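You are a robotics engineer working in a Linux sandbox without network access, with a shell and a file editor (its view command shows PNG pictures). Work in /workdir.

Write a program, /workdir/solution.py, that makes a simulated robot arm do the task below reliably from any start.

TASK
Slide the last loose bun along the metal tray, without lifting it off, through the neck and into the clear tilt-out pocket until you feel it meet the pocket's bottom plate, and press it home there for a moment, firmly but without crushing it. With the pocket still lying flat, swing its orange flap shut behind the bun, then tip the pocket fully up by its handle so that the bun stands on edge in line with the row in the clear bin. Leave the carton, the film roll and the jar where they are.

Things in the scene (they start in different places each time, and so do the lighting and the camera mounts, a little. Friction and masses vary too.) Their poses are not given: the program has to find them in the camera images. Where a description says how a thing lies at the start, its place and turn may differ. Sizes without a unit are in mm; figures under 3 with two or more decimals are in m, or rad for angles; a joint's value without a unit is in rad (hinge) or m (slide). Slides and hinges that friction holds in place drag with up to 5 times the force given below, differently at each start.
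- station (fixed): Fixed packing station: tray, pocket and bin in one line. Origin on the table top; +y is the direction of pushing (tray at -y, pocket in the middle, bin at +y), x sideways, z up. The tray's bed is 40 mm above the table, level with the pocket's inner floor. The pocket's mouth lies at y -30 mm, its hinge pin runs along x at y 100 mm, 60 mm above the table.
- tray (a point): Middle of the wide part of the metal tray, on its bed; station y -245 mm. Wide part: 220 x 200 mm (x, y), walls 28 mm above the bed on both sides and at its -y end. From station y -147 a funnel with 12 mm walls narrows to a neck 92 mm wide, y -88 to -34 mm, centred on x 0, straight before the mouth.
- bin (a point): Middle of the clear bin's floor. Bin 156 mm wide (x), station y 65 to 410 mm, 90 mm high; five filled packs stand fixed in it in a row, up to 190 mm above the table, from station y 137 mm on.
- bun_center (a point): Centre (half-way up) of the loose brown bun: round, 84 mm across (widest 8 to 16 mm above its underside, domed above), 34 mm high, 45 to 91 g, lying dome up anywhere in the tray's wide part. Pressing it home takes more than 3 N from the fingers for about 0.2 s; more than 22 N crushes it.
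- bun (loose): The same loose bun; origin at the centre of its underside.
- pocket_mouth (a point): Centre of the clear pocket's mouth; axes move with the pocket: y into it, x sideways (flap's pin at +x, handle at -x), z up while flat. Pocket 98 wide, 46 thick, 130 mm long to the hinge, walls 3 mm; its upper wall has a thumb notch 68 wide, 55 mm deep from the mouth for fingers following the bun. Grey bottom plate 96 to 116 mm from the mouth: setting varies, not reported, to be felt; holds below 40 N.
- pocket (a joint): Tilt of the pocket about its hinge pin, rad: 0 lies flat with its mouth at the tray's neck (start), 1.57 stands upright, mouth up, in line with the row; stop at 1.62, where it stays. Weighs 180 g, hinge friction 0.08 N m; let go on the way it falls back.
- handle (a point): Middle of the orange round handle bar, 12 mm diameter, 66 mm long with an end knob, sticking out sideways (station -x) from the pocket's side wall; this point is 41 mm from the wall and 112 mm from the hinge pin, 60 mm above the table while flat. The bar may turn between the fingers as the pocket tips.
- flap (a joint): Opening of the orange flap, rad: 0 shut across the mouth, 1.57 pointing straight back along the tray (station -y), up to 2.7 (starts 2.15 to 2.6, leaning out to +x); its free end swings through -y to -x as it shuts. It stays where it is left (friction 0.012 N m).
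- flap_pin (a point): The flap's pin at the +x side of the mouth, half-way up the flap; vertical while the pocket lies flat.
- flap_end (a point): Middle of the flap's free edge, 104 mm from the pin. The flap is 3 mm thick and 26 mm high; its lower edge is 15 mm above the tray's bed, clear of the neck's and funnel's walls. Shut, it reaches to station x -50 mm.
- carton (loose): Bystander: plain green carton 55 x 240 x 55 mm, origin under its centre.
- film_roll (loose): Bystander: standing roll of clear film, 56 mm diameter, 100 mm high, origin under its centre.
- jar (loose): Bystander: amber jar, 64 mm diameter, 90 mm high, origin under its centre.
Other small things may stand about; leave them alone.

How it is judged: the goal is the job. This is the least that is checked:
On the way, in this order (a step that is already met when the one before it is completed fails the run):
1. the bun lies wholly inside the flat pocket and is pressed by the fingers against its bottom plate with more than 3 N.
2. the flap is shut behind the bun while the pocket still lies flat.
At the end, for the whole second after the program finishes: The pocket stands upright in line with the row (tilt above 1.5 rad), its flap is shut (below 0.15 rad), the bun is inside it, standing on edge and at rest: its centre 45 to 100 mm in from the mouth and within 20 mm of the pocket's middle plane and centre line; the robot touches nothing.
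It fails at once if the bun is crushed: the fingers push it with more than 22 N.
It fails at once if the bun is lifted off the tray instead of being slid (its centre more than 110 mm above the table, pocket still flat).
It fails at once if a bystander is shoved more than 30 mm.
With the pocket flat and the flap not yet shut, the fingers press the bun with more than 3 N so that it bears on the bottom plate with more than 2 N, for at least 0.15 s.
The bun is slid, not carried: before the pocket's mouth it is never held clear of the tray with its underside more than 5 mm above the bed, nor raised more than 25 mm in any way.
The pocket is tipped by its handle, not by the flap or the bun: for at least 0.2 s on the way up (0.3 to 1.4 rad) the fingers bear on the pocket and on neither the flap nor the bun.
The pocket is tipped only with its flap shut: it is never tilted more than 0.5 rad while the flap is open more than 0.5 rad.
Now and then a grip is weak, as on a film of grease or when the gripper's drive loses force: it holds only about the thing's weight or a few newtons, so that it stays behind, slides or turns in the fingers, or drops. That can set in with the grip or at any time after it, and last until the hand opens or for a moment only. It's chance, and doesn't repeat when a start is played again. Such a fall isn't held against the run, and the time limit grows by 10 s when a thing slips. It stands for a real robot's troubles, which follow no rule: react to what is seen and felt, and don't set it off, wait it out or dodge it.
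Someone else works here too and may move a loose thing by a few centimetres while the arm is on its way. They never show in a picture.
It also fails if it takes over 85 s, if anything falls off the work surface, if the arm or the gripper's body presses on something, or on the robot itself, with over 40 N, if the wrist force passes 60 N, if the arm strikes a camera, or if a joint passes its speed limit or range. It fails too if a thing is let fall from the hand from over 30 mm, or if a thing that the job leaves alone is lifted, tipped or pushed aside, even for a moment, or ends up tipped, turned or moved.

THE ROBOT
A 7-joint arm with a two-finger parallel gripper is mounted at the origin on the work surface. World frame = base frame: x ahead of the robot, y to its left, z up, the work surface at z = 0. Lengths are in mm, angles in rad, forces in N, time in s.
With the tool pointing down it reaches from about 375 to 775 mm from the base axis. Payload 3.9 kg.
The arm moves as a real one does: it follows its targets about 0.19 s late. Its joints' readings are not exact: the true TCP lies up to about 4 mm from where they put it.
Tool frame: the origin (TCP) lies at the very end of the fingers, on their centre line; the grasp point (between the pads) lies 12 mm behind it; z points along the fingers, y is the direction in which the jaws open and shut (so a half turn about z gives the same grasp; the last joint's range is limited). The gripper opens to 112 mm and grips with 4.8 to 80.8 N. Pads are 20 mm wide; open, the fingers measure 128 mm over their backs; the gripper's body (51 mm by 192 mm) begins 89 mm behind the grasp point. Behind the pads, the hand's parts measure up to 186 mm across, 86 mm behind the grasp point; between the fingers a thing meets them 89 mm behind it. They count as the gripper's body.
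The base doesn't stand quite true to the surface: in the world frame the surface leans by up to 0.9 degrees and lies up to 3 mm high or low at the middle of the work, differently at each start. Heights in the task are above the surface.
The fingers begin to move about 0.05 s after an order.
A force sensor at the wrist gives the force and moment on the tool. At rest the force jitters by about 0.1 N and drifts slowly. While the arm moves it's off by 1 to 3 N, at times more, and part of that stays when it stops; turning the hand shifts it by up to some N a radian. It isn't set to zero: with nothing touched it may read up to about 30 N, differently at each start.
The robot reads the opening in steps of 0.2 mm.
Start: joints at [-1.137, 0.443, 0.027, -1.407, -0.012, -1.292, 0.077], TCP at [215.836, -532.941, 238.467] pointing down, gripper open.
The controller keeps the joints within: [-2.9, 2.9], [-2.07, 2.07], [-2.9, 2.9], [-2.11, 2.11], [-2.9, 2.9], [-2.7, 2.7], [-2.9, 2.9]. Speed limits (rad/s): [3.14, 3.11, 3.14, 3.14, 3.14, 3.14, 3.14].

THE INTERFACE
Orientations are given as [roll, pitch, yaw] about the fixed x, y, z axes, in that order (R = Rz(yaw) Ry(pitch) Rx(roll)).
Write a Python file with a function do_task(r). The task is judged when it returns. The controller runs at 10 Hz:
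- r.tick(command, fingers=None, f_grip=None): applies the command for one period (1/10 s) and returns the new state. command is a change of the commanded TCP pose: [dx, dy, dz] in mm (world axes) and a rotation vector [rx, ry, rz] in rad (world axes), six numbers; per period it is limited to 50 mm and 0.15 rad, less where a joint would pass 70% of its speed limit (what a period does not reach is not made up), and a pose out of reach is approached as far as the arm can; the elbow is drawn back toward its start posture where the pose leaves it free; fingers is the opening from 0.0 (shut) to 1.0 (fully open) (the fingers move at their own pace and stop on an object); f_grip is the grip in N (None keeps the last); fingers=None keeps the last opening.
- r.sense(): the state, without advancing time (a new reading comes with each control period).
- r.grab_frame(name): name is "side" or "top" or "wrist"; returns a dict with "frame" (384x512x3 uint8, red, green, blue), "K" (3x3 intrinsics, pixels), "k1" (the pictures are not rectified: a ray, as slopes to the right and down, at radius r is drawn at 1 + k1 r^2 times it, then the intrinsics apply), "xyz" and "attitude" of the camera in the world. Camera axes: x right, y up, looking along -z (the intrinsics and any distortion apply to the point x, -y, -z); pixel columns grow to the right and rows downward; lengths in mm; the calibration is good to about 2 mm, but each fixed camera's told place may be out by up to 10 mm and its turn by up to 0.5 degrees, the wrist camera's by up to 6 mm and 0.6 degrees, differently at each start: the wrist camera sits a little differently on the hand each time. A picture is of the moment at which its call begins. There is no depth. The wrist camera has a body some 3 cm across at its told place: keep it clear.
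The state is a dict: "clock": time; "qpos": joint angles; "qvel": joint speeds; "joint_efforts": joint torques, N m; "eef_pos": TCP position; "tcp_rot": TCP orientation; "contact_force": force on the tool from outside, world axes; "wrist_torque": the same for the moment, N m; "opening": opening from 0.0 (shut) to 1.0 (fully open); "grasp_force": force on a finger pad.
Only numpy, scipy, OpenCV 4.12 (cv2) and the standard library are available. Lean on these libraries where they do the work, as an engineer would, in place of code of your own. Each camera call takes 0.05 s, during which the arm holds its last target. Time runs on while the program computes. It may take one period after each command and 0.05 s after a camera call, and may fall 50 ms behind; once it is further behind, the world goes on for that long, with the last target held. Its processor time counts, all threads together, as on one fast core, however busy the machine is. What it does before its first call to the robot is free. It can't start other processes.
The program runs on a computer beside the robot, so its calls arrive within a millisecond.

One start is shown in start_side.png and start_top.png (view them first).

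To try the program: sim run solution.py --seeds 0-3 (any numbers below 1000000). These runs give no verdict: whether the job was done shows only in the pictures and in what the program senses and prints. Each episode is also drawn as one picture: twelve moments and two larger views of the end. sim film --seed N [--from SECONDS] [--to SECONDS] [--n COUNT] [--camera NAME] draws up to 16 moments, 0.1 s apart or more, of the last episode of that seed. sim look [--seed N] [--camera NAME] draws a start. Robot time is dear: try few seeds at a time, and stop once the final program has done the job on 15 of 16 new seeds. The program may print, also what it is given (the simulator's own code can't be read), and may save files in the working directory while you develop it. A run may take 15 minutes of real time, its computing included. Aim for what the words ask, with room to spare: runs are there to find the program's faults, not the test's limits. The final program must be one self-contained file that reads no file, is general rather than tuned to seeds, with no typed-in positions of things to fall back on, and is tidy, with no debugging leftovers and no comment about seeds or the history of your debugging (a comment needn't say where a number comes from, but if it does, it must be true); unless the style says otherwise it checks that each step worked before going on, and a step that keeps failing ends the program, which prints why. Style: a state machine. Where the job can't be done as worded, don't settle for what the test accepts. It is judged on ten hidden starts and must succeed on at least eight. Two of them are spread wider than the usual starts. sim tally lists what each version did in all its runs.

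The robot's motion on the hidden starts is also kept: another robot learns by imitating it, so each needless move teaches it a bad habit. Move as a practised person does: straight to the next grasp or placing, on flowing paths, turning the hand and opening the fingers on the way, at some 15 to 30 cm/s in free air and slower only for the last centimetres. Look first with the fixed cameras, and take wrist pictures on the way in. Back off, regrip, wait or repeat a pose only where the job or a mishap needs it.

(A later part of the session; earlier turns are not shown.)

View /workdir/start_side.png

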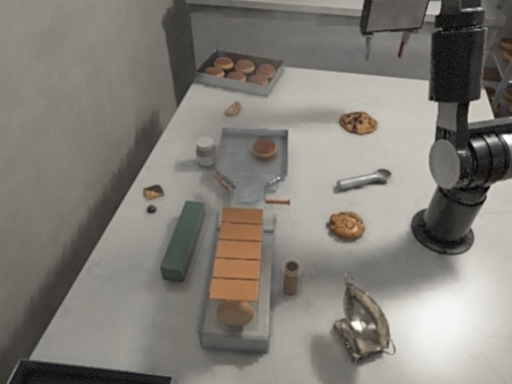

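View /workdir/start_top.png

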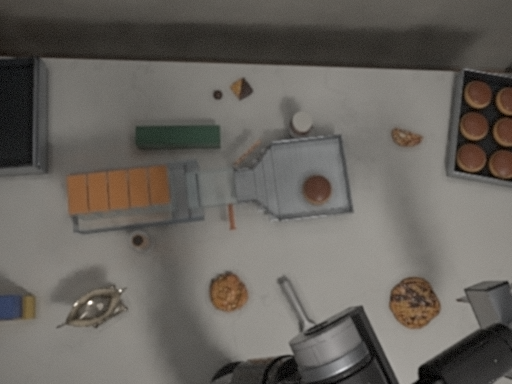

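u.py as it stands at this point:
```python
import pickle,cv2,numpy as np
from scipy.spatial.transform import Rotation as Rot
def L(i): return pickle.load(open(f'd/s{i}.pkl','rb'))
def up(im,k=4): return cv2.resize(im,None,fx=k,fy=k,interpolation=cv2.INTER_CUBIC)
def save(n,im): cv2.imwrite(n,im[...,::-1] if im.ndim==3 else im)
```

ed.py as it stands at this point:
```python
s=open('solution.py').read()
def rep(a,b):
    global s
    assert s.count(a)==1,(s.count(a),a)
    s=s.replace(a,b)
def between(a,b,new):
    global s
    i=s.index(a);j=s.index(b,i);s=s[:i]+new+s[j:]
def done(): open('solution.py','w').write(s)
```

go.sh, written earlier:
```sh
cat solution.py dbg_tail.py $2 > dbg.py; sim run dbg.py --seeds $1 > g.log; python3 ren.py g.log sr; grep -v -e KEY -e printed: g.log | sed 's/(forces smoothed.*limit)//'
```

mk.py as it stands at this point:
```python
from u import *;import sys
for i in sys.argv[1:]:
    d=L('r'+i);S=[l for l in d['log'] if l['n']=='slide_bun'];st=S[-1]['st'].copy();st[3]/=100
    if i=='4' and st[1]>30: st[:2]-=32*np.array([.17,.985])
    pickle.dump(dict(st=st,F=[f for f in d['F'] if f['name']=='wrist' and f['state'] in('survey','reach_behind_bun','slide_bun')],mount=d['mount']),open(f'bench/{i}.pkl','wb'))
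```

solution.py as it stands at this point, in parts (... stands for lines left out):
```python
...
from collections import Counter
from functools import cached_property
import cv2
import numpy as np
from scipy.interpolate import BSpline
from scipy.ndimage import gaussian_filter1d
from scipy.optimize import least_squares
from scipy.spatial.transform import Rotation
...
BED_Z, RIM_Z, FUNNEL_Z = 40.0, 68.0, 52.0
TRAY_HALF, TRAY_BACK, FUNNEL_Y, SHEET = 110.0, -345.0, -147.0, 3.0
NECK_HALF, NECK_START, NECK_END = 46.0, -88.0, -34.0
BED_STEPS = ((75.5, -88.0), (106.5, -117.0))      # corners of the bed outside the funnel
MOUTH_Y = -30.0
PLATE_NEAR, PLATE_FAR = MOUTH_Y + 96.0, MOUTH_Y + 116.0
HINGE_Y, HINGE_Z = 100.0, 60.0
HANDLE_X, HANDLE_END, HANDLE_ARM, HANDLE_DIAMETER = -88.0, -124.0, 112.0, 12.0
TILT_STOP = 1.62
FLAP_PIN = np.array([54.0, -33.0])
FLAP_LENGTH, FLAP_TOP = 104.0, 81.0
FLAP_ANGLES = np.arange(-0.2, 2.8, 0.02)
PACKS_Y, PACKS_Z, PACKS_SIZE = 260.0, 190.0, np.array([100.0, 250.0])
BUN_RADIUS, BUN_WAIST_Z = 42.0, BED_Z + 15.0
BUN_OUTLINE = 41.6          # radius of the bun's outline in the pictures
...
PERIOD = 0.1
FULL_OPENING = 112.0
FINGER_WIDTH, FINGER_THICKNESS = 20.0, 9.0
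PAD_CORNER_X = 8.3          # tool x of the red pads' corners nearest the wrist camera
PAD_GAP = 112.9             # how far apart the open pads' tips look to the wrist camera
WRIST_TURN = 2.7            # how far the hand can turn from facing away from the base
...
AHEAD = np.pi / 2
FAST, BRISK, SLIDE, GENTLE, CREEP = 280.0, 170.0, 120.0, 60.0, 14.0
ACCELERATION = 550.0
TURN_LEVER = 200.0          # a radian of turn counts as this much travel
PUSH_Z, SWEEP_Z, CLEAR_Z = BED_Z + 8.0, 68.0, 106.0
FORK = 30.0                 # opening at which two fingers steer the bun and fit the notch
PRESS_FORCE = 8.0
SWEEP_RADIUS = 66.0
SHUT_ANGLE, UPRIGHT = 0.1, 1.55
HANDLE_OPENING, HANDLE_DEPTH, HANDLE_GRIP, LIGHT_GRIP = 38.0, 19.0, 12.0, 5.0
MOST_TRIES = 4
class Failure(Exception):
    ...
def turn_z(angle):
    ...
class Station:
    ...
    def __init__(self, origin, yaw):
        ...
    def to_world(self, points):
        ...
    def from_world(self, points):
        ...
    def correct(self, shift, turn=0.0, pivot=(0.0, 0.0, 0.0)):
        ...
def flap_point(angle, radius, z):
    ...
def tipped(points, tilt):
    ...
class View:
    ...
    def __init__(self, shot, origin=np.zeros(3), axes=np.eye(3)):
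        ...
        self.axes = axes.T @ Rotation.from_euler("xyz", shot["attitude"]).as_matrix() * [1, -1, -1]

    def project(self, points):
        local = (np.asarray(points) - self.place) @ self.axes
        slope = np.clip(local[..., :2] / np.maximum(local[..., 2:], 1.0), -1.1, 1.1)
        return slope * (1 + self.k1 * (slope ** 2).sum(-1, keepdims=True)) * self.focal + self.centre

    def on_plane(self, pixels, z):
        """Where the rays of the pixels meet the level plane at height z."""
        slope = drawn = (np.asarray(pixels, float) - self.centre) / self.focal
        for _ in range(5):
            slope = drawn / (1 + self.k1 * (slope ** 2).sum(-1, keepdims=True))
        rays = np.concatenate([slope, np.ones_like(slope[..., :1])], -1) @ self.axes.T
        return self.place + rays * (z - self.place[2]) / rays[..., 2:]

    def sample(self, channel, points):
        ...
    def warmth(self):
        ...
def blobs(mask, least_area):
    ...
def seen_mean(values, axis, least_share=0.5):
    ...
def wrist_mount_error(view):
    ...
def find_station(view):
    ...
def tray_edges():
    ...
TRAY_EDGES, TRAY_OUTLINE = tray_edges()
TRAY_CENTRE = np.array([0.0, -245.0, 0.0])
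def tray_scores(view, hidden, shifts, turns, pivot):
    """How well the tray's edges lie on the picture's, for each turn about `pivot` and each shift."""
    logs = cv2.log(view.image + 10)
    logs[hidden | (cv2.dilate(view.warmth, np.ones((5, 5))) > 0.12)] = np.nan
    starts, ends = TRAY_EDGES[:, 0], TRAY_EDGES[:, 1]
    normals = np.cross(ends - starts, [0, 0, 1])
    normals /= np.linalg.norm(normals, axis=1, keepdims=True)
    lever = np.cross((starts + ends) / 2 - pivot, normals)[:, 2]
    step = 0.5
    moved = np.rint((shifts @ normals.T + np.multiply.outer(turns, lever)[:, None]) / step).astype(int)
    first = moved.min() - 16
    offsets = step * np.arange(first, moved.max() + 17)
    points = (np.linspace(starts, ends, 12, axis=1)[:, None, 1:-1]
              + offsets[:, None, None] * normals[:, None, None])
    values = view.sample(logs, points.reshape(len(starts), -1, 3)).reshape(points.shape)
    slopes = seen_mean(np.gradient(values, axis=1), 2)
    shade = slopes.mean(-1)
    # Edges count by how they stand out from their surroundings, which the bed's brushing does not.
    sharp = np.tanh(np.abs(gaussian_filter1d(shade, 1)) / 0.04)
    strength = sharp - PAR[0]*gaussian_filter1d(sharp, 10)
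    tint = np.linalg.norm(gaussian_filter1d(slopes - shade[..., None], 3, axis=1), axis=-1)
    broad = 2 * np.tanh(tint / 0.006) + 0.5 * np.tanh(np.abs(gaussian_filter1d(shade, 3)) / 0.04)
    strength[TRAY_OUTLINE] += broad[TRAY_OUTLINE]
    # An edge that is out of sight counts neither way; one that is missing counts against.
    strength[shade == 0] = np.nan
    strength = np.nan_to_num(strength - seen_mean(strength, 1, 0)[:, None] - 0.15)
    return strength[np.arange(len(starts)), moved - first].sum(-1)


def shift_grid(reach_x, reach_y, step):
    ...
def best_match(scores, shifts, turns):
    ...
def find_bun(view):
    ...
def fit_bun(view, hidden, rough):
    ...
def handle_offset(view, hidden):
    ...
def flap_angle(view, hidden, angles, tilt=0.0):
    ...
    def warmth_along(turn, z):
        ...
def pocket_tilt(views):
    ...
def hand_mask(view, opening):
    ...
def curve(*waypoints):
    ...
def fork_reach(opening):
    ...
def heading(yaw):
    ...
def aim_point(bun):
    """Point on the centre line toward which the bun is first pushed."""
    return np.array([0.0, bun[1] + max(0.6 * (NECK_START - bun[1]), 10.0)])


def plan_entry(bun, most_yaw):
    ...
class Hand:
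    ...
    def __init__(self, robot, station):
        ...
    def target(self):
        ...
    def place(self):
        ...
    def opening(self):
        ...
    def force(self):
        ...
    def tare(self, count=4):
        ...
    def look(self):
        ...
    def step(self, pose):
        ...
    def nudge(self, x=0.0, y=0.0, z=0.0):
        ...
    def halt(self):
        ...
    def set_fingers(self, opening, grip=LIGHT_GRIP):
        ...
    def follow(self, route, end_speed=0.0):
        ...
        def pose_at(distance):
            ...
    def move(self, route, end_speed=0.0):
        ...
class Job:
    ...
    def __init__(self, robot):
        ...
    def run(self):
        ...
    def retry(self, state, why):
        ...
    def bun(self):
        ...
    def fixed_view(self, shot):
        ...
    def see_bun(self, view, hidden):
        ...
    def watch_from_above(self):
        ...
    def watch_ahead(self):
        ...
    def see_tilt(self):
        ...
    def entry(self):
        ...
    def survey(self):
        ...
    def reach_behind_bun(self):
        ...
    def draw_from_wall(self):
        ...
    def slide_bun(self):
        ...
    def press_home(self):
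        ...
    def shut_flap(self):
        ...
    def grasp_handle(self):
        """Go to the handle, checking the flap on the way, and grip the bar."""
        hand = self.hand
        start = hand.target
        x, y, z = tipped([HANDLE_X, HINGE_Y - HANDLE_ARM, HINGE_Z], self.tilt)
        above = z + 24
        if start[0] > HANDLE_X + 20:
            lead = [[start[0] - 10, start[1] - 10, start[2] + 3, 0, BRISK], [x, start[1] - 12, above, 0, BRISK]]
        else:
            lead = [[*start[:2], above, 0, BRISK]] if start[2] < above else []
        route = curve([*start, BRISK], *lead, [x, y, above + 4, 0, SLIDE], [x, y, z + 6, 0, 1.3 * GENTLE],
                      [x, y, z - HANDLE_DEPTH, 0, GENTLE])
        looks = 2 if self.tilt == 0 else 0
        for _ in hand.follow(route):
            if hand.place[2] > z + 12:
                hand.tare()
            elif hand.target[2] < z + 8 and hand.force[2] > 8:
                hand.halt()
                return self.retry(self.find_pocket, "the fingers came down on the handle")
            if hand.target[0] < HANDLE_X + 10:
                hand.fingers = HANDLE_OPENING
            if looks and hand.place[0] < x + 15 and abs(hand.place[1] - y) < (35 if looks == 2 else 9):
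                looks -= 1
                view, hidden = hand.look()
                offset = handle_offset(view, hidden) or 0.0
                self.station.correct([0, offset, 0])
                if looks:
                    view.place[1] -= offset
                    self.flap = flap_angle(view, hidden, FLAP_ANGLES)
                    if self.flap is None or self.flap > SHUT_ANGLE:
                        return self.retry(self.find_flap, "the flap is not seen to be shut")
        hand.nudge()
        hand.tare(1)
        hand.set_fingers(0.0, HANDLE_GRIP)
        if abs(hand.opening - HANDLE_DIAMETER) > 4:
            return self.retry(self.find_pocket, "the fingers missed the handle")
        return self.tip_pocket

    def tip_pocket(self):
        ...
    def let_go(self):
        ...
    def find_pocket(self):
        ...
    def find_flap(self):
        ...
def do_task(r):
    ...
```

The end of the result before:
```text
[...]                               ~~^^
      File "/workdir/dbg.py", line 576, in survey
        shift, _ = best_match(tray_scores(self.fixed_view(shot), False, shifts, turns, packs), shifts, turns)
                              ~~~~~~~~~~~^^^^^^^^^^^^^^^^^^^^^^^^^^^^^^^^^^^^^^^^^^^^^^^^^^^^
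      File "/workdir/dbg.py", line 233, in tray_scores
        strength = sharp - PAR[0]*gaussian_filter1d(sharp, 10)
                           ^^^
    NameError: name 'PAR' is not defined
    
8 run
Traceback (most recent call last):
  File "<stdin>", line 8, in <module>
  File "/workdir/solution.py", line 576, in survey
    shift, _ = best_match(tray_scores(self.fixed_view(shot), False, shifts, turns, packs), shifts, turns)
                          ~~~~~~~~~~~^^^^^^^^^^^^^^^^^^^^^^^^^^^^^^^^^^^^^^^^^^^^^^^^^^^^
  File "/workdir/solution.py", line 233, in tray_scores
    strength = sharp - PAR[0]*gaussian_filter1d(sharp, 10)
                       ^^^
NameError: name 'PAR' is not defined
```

```bash
cd /workdir; sed -i 's/PAR\[0\]\*//' solution.py; cat > chk.py <<'E'
from u import *;from solution import *
np.set_printoptions(precision=0,suppress=True)
class R:
    def __init__(s,d):s.d=d
    def grab_frame(s,n):return s.d[n]
    def sense(s):return s.d['s']
for i in range(40):
    d=L(i);j=Job(R(d));j.survey();print(i,j.station.origin[:2],round(j.station.yaw,3),j.bun,round(j.flap,2),end=' | ')
    if i<6:
        b=pickle.load(open(f'bench/{i}.pkl','rb'));j.hand.state=dict(d['s'],opening=30/112)
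        for f in b['F'][1:]:
            d['wrist']=f
            if f['state']=='slide_bun':j.watch_ahead()
            elif f['t']<5:j.watch_from_above()
            print(j.station.origin[:2]-b['st'][:2],end='')
        print(j.flap)
E
python3 chk.py && sh go.sh 3-8
```

```text
0 [575. -41.] -0.225 [  -2. -185.] 2.19 | [-3.  1.][-4.  1.][-2.  1.][-2.  1.][-3.  1.][-3.  1.][-2.  1.][-1.  1.][-0.  1.][0. 1.][0. 1.][0. 0.][ 0. -0.]2.1899999999999986
1 [532. -20.] 0.192 [ -18. -222.] 2.49 | [-5.  1.][-4. -1.][-3. -1.][-0.  0.][-0.  0.][-3. -1.][-3. -1.][-3. -1.][-3. -1.][-3. -1.][-3. -0.][-2. -0.][-1. -0.][-1.  1.][-1.  1.][-1.  0.]2.5199999999999987
2 [ 578. -105.] -0.18 [  11. -181.] 2.35 | [1. 3.][-2. -0.][-2. -0.][-1. -0.][-1. -0.][-1. -0.][-0. -0.][ 0. -0.][ 0. -0.][0. 0.][ 0. -0.][ 0. -0.]2.3199999999999985
3 [557.  53.] 0.05 [  35. -254.] 2.15 | [-3. -0.][-3. -0.][-3. -0.][-3. -0.][-3. -0.][-2. -0.][-2. -0.][-1. -0.][-1. -0.][-0. -0.][-0. -0.][ 0. -0.][0. 0.][0. 0.]2.1899999999999986
4 [552.  10.] -0.187 [   7. -194.] 2.45 | [-7.  2.][-3.  1.][-2.  4.][-5.  3.][-2.  4.][-2.  4.][-2.  4.][-1.  4.][-1.  4.][-0.  3.][-0.  3.][-0.  3.][-0.  3.][-0.  3.][-0.  3.][-0.  3.][-0.  3.][-0.  3.]2.4999999999999987
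5 [592. 129.] -0.104 [ -48. -228.] 2.4 | [-2.  1.][ 1. -1.][ 1. -1.][ 1. -1.][ 1. -1.][ 1. -1.][ 0. -0.][ 0. -0.][-0. -0.][ 0. -0.][ 0. -1.][ 0. -0.][ 0. -1.]2.429999999999999
6 [558. -53.] -0.049 [  20. -260.] 2.42 | 7 [539. -13.] -0.11 [  -3. -162.] 2.25 | 8 [555. -11.] 0.128 [  34. -175.] 2.53 | 9 [577.  92.] 0.114 [  -4. -163.] 2.33 | 10 [561. -60.] -0.167 [ -15. -226.] 2.27 | 11 [577.  99.] -0.196 [ -40. -247.] 2.57 | 12 [592. 101.] -0.138 [   8. -254.] 2.46 | 13 [578.  60.] -0.099 [ -35. -203.] 2.27 | 14 [ 530. -102.] 0.167 [  10. -199.] 2.35 | 15 [563. -13.] -0.201 [ -27. -257.] 2.32 | 16 [513.  39.] -0.062 [  13. -187.] 2.57 | 17 [504. 103.] -0.065 [ -38. -191.] 2.23 | 18 [544.  62.] -0.177 [  22. -282.] 2.18 | 19 [603.  75.] -0.183 [ -24. -195.] 2.16 | 20 [571.  26.] 0.021 [  15. -204.] 2.34 | 21 [585.  12.] -0.178 [  11. -177.] 2.39 | 22 [566. -43.] 0.069 [  14. -214.] 2.31 | 23 [531.  61.] -0.174 [ -10. -266.] 2.18 | 24 [561.  65.] 0.013 [ -39. -183.] 2.49 | 25 [510. -10.] -0.055 [ -19. -225.] 2.33 | 26 [512. -38.] 0.083 [  23. -266.] 2.25 | 27 [534. -49.] -0.074 [  23. -170.] 2.45 | 28 [508. -25.] -0.197 [ -16. -211.] 2.24 | 29 [569. 122.] -0.088 [ -34. -211.] 2.62 | 30 [495. -88.] 0.052 [ -21. -236.] 2.21 | 31 [ 548. -138.] -0.003 [  -3. -222.] 2.49 | 32 [591. 147.] -0.073 [ -16. -175.] 2.41 | 33 [582. 100.] -0.113 [   7. -184.] 2.34 | 34 [592.  60.] 0.073 [  34. -231.] 2.19 | 35 [492. -86.] 0.198 [  30. -275.] 2.44 | 36 [530. -57.] -0.043 [  19. -210.] 2.57 | 37 [515.  99.] 0.091 [   3. -162.] 2.4 | 38 [540.  87.] 0.067 [  50. -218.] 2.39 | 39 [537. -67.] -0.079 [  35. -234.] 2.53 | seed 3: ran (19.3 s, 0.05 s of it while the program computed)
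  peaks : {'wrist_N': 26.18, 'joint_speed': 0.29}
    survey@0.1(flap 2.15 tilt 0.00)[  36. -254.] reach_behind_bun@4.0[  38. -254.] slide_bun@8.0(flap 2.19 tilt 0.00) press_home@9.3 shut_flap@12.6 grasp_handle@14.7(flap -0.02 tilt 0.00) tip_pocket@17.1 let_go@18.0(flap -0.02 tilt 1.61)
    peakF {'reach_': 2.7, 'slide_': 1.7, 'press_': 10.6, 'shut_f': 9.7, 'grasp_': 6.8, 'tip_po': 25.1, 'let_go': 5.2} plate 99.0 HO [None, 1.6, -0.1, 1.8, 0.1] q7 -1.99
seed 4: ran (18.42 s, 0.07 s of it while the program computed)
  peaks : {'wrist_N': 16.51, 'joint_speed': 0.29}
    survey@0.1(flap 2.45 tilt 0.00)[   7. -193.] reach_behind_bun@3.7[  11. -194.] slide_bun@6.9(flap 2.5 tilt 0.00) press_home@8.3 shut_flap@11.6 grasp_handle@13.7(flap -0.01 tilt 0.00) tip_pocket@16.2 let_go@17.1(flap -0.01 tilt 1.63)
    peakF {'reach_': 2.8, 'slide_': 1.6, 'press_': 8.1, 'shut_f': 7.1, 'grasp_': 6.1, 'tip_po': 17.1, 'let_go': 2.6} plate 100.4 HO [1.1, 0.0, -0.1, 2.2, -0.1] q7 -1.73
seed 5: ran (19.31 s, 0.11 s of it while the program computed)
  peaks : {'wrist_N': 21.39, 'joint_speed': 0.28}
    survey@0.1(flap 2.41 tilt 0.00)[ -47. -227.] reach_behind_bun@3.6[ -48. -228.] slide_bun@7.3(flap 2.43 tilt 0.00) press_home@9.6 shut_flap@12.9 grasp_handle@15.0(flap -0.0 tilt 0.00) tip_pocket@17.1 let_go@18.0(flap -0.0 tilt 1.60)
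    peakF {'reach_': 3.9, 'slide_': 1.4, 'press_': 8.6, 'shut_f': 7.4, 'grasp_': 9.8, 'tip_po': 21.9, 'let_go': 1.9} plate 113.5 HO [-0.4, -0.1, 2.1, -0.2] q7 -1.27
seed 6: ran (20.79 s, 0.39 s of it while the program computed)
  peaks : {'wrist_N': 15.59, 'joint_speed': 0.31}
    survey@0.1(flap 2.44 tilt 0.00)[  21. -260.] reach_behind_bun@4.2[  24. -259.] slide_bun@8.2(flap 2.48 tilt 0.00) press_home@10.7 shut_flap@14.0 grasp_handle@16.1(flap -0.02 tilt 0.00) tip_pocket@18.6 let_go@19.5(flap -0.02 tilt 1.62)
    peakF {'reach_': 3.0, 'slide_': 1.2, 'press_': 8.9, 'shut_f': 8.0, 'grasp_': 5.5, 'tip_po': 14.5, 'let_go': 1.3} plate 116.5 HO [None, 1.4, -0.1, 2.4, -0.2] q7 -2.01
seed 7: ran (19.05 s)
  peaks : {'wrist_N': 16.04, 'joint_speed': 0.29}
    survey@0.1(flap 2.26 tilt 0.00)[  -2. -162.] reach_behind_bun@3.6[  -1. -163.] slide_bun@6.5(flap 2.26 tilt 0.00) press_home@8.9 shut_flap@12.2 grasp_handle@14.3(flap -0.01 tilt 0.00) tip_pocket@16.9 let_go@17.8(flap -0.01 tilt 1.60)
    peakF {'reach_': 3.2, 'slide_': 1.2, 'press_': 9.1, 'shut_f': 7.6, 'grasp_': 3.7, 'tip_po': 17.6, 'let_go': 1.4} plate 115.2 HO [0.8, -0.4, -0.2, 2.5, -0.1] q7 -1.65
seed 8: ran (19.75 s)
  peaks : {'wrist_N': 13.66, 'joint_speed': 0.3}
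    survey@0.1(flap 2.53 tilt 0.00)[  34. -175.] reach_behind_bun@4.1[  37. -175.] slide_bun@7.2(flap 2.57 tilt 0.00) press_home@9.7 shut_flap@12.9 grasp_handle@15.1(flap -0.02 tilt 0.00) tip_pocket@17.6 let_go@18.4(flap -0.02 tilt 1.62)
    peakF {'reach_': 2.6, 'slide_': 2.0, 'press_': 8.8, 'shut_f': 8.2, 'grasp_': 8.2, 'tip_po': 12.3, 'let_go': 1.6} plate 115.2 HO [1.6, -0.5, 0.0, 1.4, -0.1] q7 -2.23
seed 3 drawn, picture: /workdir/pics/film_70_3.png
seed 4 drawn, picture: /workdir/pics/film_70_4.png
seed 5 drawn, picture: /workdir/pics/film_70_5.png
seed 6 drawn, picture: /workdir/pics/film_70_6.png
seed 7 drawn, picture: /workdir/pics/film_70_7.png
seed 8 drawn, picture: /workdir/pics/film_70_8.png
6 run
```

```bash
cd /workdir; python3 -m cProfile -s cumtime chk.py | grep -E "solution.py" | head -14 | cut -c1-110
python3 - <<'E'
from ed import *
rep("max(0.6 * (NECK_START - bun[1]), 10.0)","max(0.6 * (NECK_START - bun[1]), 30.0)")
rep("    moved = np.rint((shifts @ normals.T + np.multiply.outer(turns, lever)[:, None]) / step).astype(int)\n",
"""    moved = (np.rint(np.einsum("sk,nk->sn", shifts, normals) / step).astype(np.int32)
             + np.rint(np.outer(turns, lever) / step).astype(np.int32)[:, None])
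""")
rep("    return strength[np.arange(len(starts)), moved - first].sum(-1)","    return strength.take(moved + (np.arange(len(starts)) * len(offsets) - first)).sum(-1)")
between("        local = (np.asarray(points) - self.place)","    def on_plane",'''        right, down, depth = np.einsum("...k,kj->j...", np.asarray(points) - self.place, self.axes, order="C")
        slope = np.clip([right, down] / np.maximum(depth, 1.0), -1.1, 1.1)
        slope *= 1 + self.k1 * (slope ** 2).sum(0)
        return np.stack([s * f + c for s, f, c in zip(slope, self.focal, self.centre)], -1)

''')
done()
E
python3 -m cProfile -s cumtime chk.py | grep -E "solution.py" | head -14| cut -c1-110
cat > h_slip.py <<'E'

_S={'n':0}
def HOOK(s,c,f,g):
    h=s.job.hand
    lim=(75,110,140)[int(abs(s.F[0]['xyz'][0]*1000))%3]
    if s.name=='tip_pocket' and h.place[2]>lim and _S['n']<5:
        _S['n']+=1;f=24/112
        if _S['n']==1:print('drop at',lim)
        if _S['n']<3: c=list(c);c[2]+=12
    elif _S['n']==5 and s.name=='find_pocket':
        _S['n']=6;h.world_target[2]+=24
    return c,f,g
E
cat > h_wall.py <<'E'

_dt=do_task
def do_task(r):
    j=Job(r);j.survey();h=j.hand;home=h.target;b=j.bun
    h.fingers=FORK
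    for k,_ in enumerate(h.follow(curve([*home,FAST],[b[0],b[1]-60,200,AHEAD,FAST]))):
        if np.linalg.norm(h.place[:2]-b)<170:j.watch_from_above()
    b=j.bun;goal=np.array([[45,-302],[67,-240]][int(b[1]>-200)])*[np.sign(b[0]),1];u=(goal-b)/np.linalg.norm(goal-b);yaw=np.arctan2(-u[1],-u[0])
    a=b-60*u;e=goal-49.2*u
    for p in ([*a,110],[*a,49],[*e,49],[*(e-8*u),49],[*(e-8*u),150]):h.move(curve([*h.target,150],[*p,yaw,100]));h.nudge();h.nudge()
    h.fingers=112;h.move(curve([*h.target,FAST],[*home,FAST]))
    for _ in range(8):h.nudge()
    _dt(r)
E
sh go.sh 7-8 h_wall.py; sh go.sh 11 h_wall.py; sh go.sh 28-30 h_slip.py
```

```text
      109    0.839    0.008    2.784    0.026 solution.py:214(tray_scores)
       34    0.009    0.000    1.991    0.059 solution.py:531(watch_from_above)
       40    0.005    0.000    1.788    0.045 solution.py:568(survey)
      670    0.006    0.000    1.208    0.002 solution.py:124(sample)
       48    0.002    0.000    1.148    0.024 solution.py:544(watch_ahead)
       82    0.002    0.000    0.999    0.012 solution.py:518(see_bun)
      996    0.691    0.001    0.993    0.001 solution.py:111(project)
      122    0.014    0.000    0.692    0.006 solution.py:253(find_bun)
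      312    0.025    0.000    0.579    0.002 solution.py:144(seen_mean)
      202    0.082    0.000    0.531    0.003 solution.py:129(warmth)
       81    0.042    0.001    0.524    0.006 solution.py:267(fit_bun)
       40    0.011    0.000    0.332    0.008 solution.py:171(find_station)
       40    0.002    0.000    0.185    0.005 solution.py:392(__init__)
      242    0.024    0.000    0.170    0.001 solution.py:137(blobs)
      109    0.546    0.005    2.536    0.023 solution.py:215(tray_scores)
       34    0.005    0.000    1.810    0.053 solution.py:533(watch_from_above)
       40    0.005    0.000    1.704    0.043 solution.py:570(survey)
       48    0.002    0.000    1.214    0.025 solution.py:546(watch_ahead)
       82    0.002    0.000    1.050    0.013 solution.py:520(see_bun)
      670    0.006    0.000    1.036    0.002 solution.py:125(sample)
      996    0.345    0.000    0.819    0.001 solution.py:111(project)
      122    0.015    0.000    0.654    0.005 solution.py:255(find_bun)
      312    0.027    0.000    0.613    0.002 solution.py:145(seen_mean)
       81    0.046    0.001    0.589    0.007 solution.py:269(fit_bun)
      202    0.085    0.000    0.531    0.003 solution.py:130(warmth)
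       40    0.012    0.000    0.336    0.008 solution.py:172(find_station)
       40    0.002    0.000    0.189    0.005 solution.py:394(__init__)
       40    0.026    0.001    0.171    0.004 solution.py:151(wrist_mount_error)
seed 7: ran (34.05 s, 0.15 s of it while the program computed)
  peaks : {'wrist_N': 16.01, 'joint_speed': 0.31}
    Trying again: the bun slid off the fingers.
    Trying again: the bun has been moved.
    survey@11.7(flap 2.26 tilt 0.00)[ -68. -240.] reach_behind_bun@15.4[ -67. -241.] slide_bun@17.2(flap 2.26 tilt 0.00) reach_behind_bun@17.7[ -12. -115.] reach_behind_bun@19.1[ -14. -115.] slide_bun@21.4(flap 2.26 tilt 0.00) press_home@23.9 shut_flap@27.2 grasp_handle@29.4(flap -0.01 tilt 0.00) tip_pocket@31.9 let_go@32.8(flap -0.01 tilt 1.60)
    peakF {'reach_': 2.3, 'slide_': 1.7, 'press_': 9.4, 'shut_f': 8.3, 'grasp_': 3.8, 'tip_po': 17.5, 'let_go': 1.5} plate 115.9 HO [-0.6, -0.4, 2.6, -0.2] q7 -1.76
seed 8: ran (34.8 s)
  peaks : {'wrist_N': 14.71, 'joint_speed': 0.31}
    Trying again: the bun slid off the fingers.
    Trying again: the bun has been moved.
    survey@12.2(flap 2.52 tilt 0.00)[  61. -244.] reach_behind_bun@16.1[  65. -244.] slide_bun@18.0(flap 2.52 tilt 0.00) reach_behind_bun@18.4[  14. -116.] reach_behind_bun@19.9[  13. -116.] slide_bun@22.2(flap 2.6 tilt 0.00) press_home@24.7 shut_flap@28.0 grasp_handle@30.1(flap -0.03 tilt 0.00) tip_pocket@32.6 let_go@33.5(flap -0.03 tilt 1.62)
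    peakF {'reach_': 2.6, 'slide_': 2.4, 'press_': 9.8, 'shut_f': 8.6, 'grasp_': 5.8, 'tip_po': 13.6, 'let_go': 2.7} plate 116.5 HO [None, 0.5, -0.2, 1.4, -0.2] q7 -2.14
seed 7 drawn, picture: /workdir/pics/film_72_7.png
seed 8 drawn, picture: /workdir/pics/film_72_8.png
2 run
seed 11: ran (33.15 s)
  peaks : {'wrist_N': 24.59, 'joint_speed': 0.33}
    survey@11.3(flap 2.59 tilt 0.00)[ -51. -304.] reach_behind_bun@14.6[ -46. -304.] draw_from_wall@17.3 slide_bun@21.1(flap 2.62 tilt 0.00) press_home@23.4 shut_flap@26.8 grasp_handle@28.9(flap -0.02 tilt 0.00) tip_pocket@30.9 let_go@31.9(flap -0.02 tilt 1.61)
    peakF {'reach_': 2.1, 'draw_f': 9.7, 'slide_': 1.9, 'press_': 8.6, 'shut_f': 7.7, 'grasp_': 12.3, 'tip_po': 22.4, 'let_go': 4.2} plate 114.2 HO [0.4, -0.4, 0.1, 2.0, 0.0] q7 -1.66
seed 11 drawn, picture: /workdir/pics/film_73_11.png
1 run
seed 28: ran (22.05 s)
  peaks : {'wrist_N': 17.89, 'joint_speed': 0.31}
    drop at 140
    Trying again: the handle slipped out of the fingers.
    survey@0.1(flap 2.24 tilt 0.00)[ -16. -210.] reach_behind_bun@3.5[ -17. -211.] slide_bun@7.0(flap 2.23 tilt 0.00) press_home@9.2 shut_flap@12.4 grasp_handle@14.6(flap -0.02 tilt 0.00) tip_pocket@16.9 find_pocket@17.4(flap -0.02 tilt 1.31) grasp_handle@18.9(flap -0.02 tilt 1.31) tip_pocket@19.9 let_go@20.8(flap -0.02 tilt 1.62)
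    peakF {'reach_': 2.8, 'slide_': 1.9, 'press_': 8.7, 'shut_f': 7.6, 'grasp_': 12.1, 'tip_po': 19.5, 'find_p': 1.9, 'let_go': 1.5} plate 112.8 HO [-0.4, 0.1, 0.0, 1.8, 0.1] q7 -1.61
seed 29: ran (22.3 s)
  peaks : {'wrist_N': 18.83, 'joint_speed': 0.28}
    drop at 140
    Trying again: the handle slipped out of the fingers.
    survey@0.1(flap 2.61 tilt 0.00)[ -36. -212.] reach_behind_bun@3.5[ -33. -217.] slide_bun@7.0(flap 2.6 tilt 0.00) press_home@9.2 shut_flap@12.5 grasp_handle@14.6(flap -0.02 tilt 0.00) tip_pocket@16.9 find_pocket@17.4(flap -0.02 tilt 1.33) grasp_handle@18.9(flap -0.02 tilt 1.33) tip_pocket@20.1 let_go@21.0(flap -0.02 tilt 1.63)
    peakF {'reach_': 3.0, 'slide_': 1.6, 'press_': 9.2, 'shut_f': 7.7, 'grasp_': 10.5, 'tip_po': 18.8, 'find_p': 2.1, 'let_go': 3.7} plate 111.5 HO [0.5, 0.0, -0.2, 2.2, 0.5] q7 -1.29
seed 30: ran (22.47 s, 0.17 s of it while the program computed)
  peaks : {'wrist_N': 28.37, 'joint_speed': 0.33}
    drop at 140
    Trying again: the handle slipped out of the fingers.
    survey@0.1(flap 2.21 tilt 0.00)[ -21. -236.] reach_behind_bun@3.9[ -20. -240.] slide_bun@7.7(flap 2.23 tilt 0.00) press_home@9.5 shut_flap@12.8 grasp_handle@14.9(flap -0.03 tilt 0.00) tip_pocket@17.2 find_pocket@17.7(flap -0.03 tilt 1.29) grasp_handle@19.2(flap -0.03 tilt 1.29) tip_pocket@20.3 let_go@21.2(flap -0.03 tilt 1.62)
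    peakF {'reach_': 2.3, 'slide_': 1.7, 'press_': 9.2, 'shut_f': 8.5, 'grasp_': 7.0, 'tip_po': 27.2, 'find_p': 1.4, 'let_go': 1.4} plate 106.1 HO [None, -0.8, -0.4, 0.1, 1.2, 0.1] q7 -1.91
seed 28 drawn, picture: /workdir/pics/film_76_28.png
seed 29 drawn, picture: /workdir/pics/film_76_29.png
seed 30 drawn, picture: /workdir/pics/film_76_30.png
3 run
```

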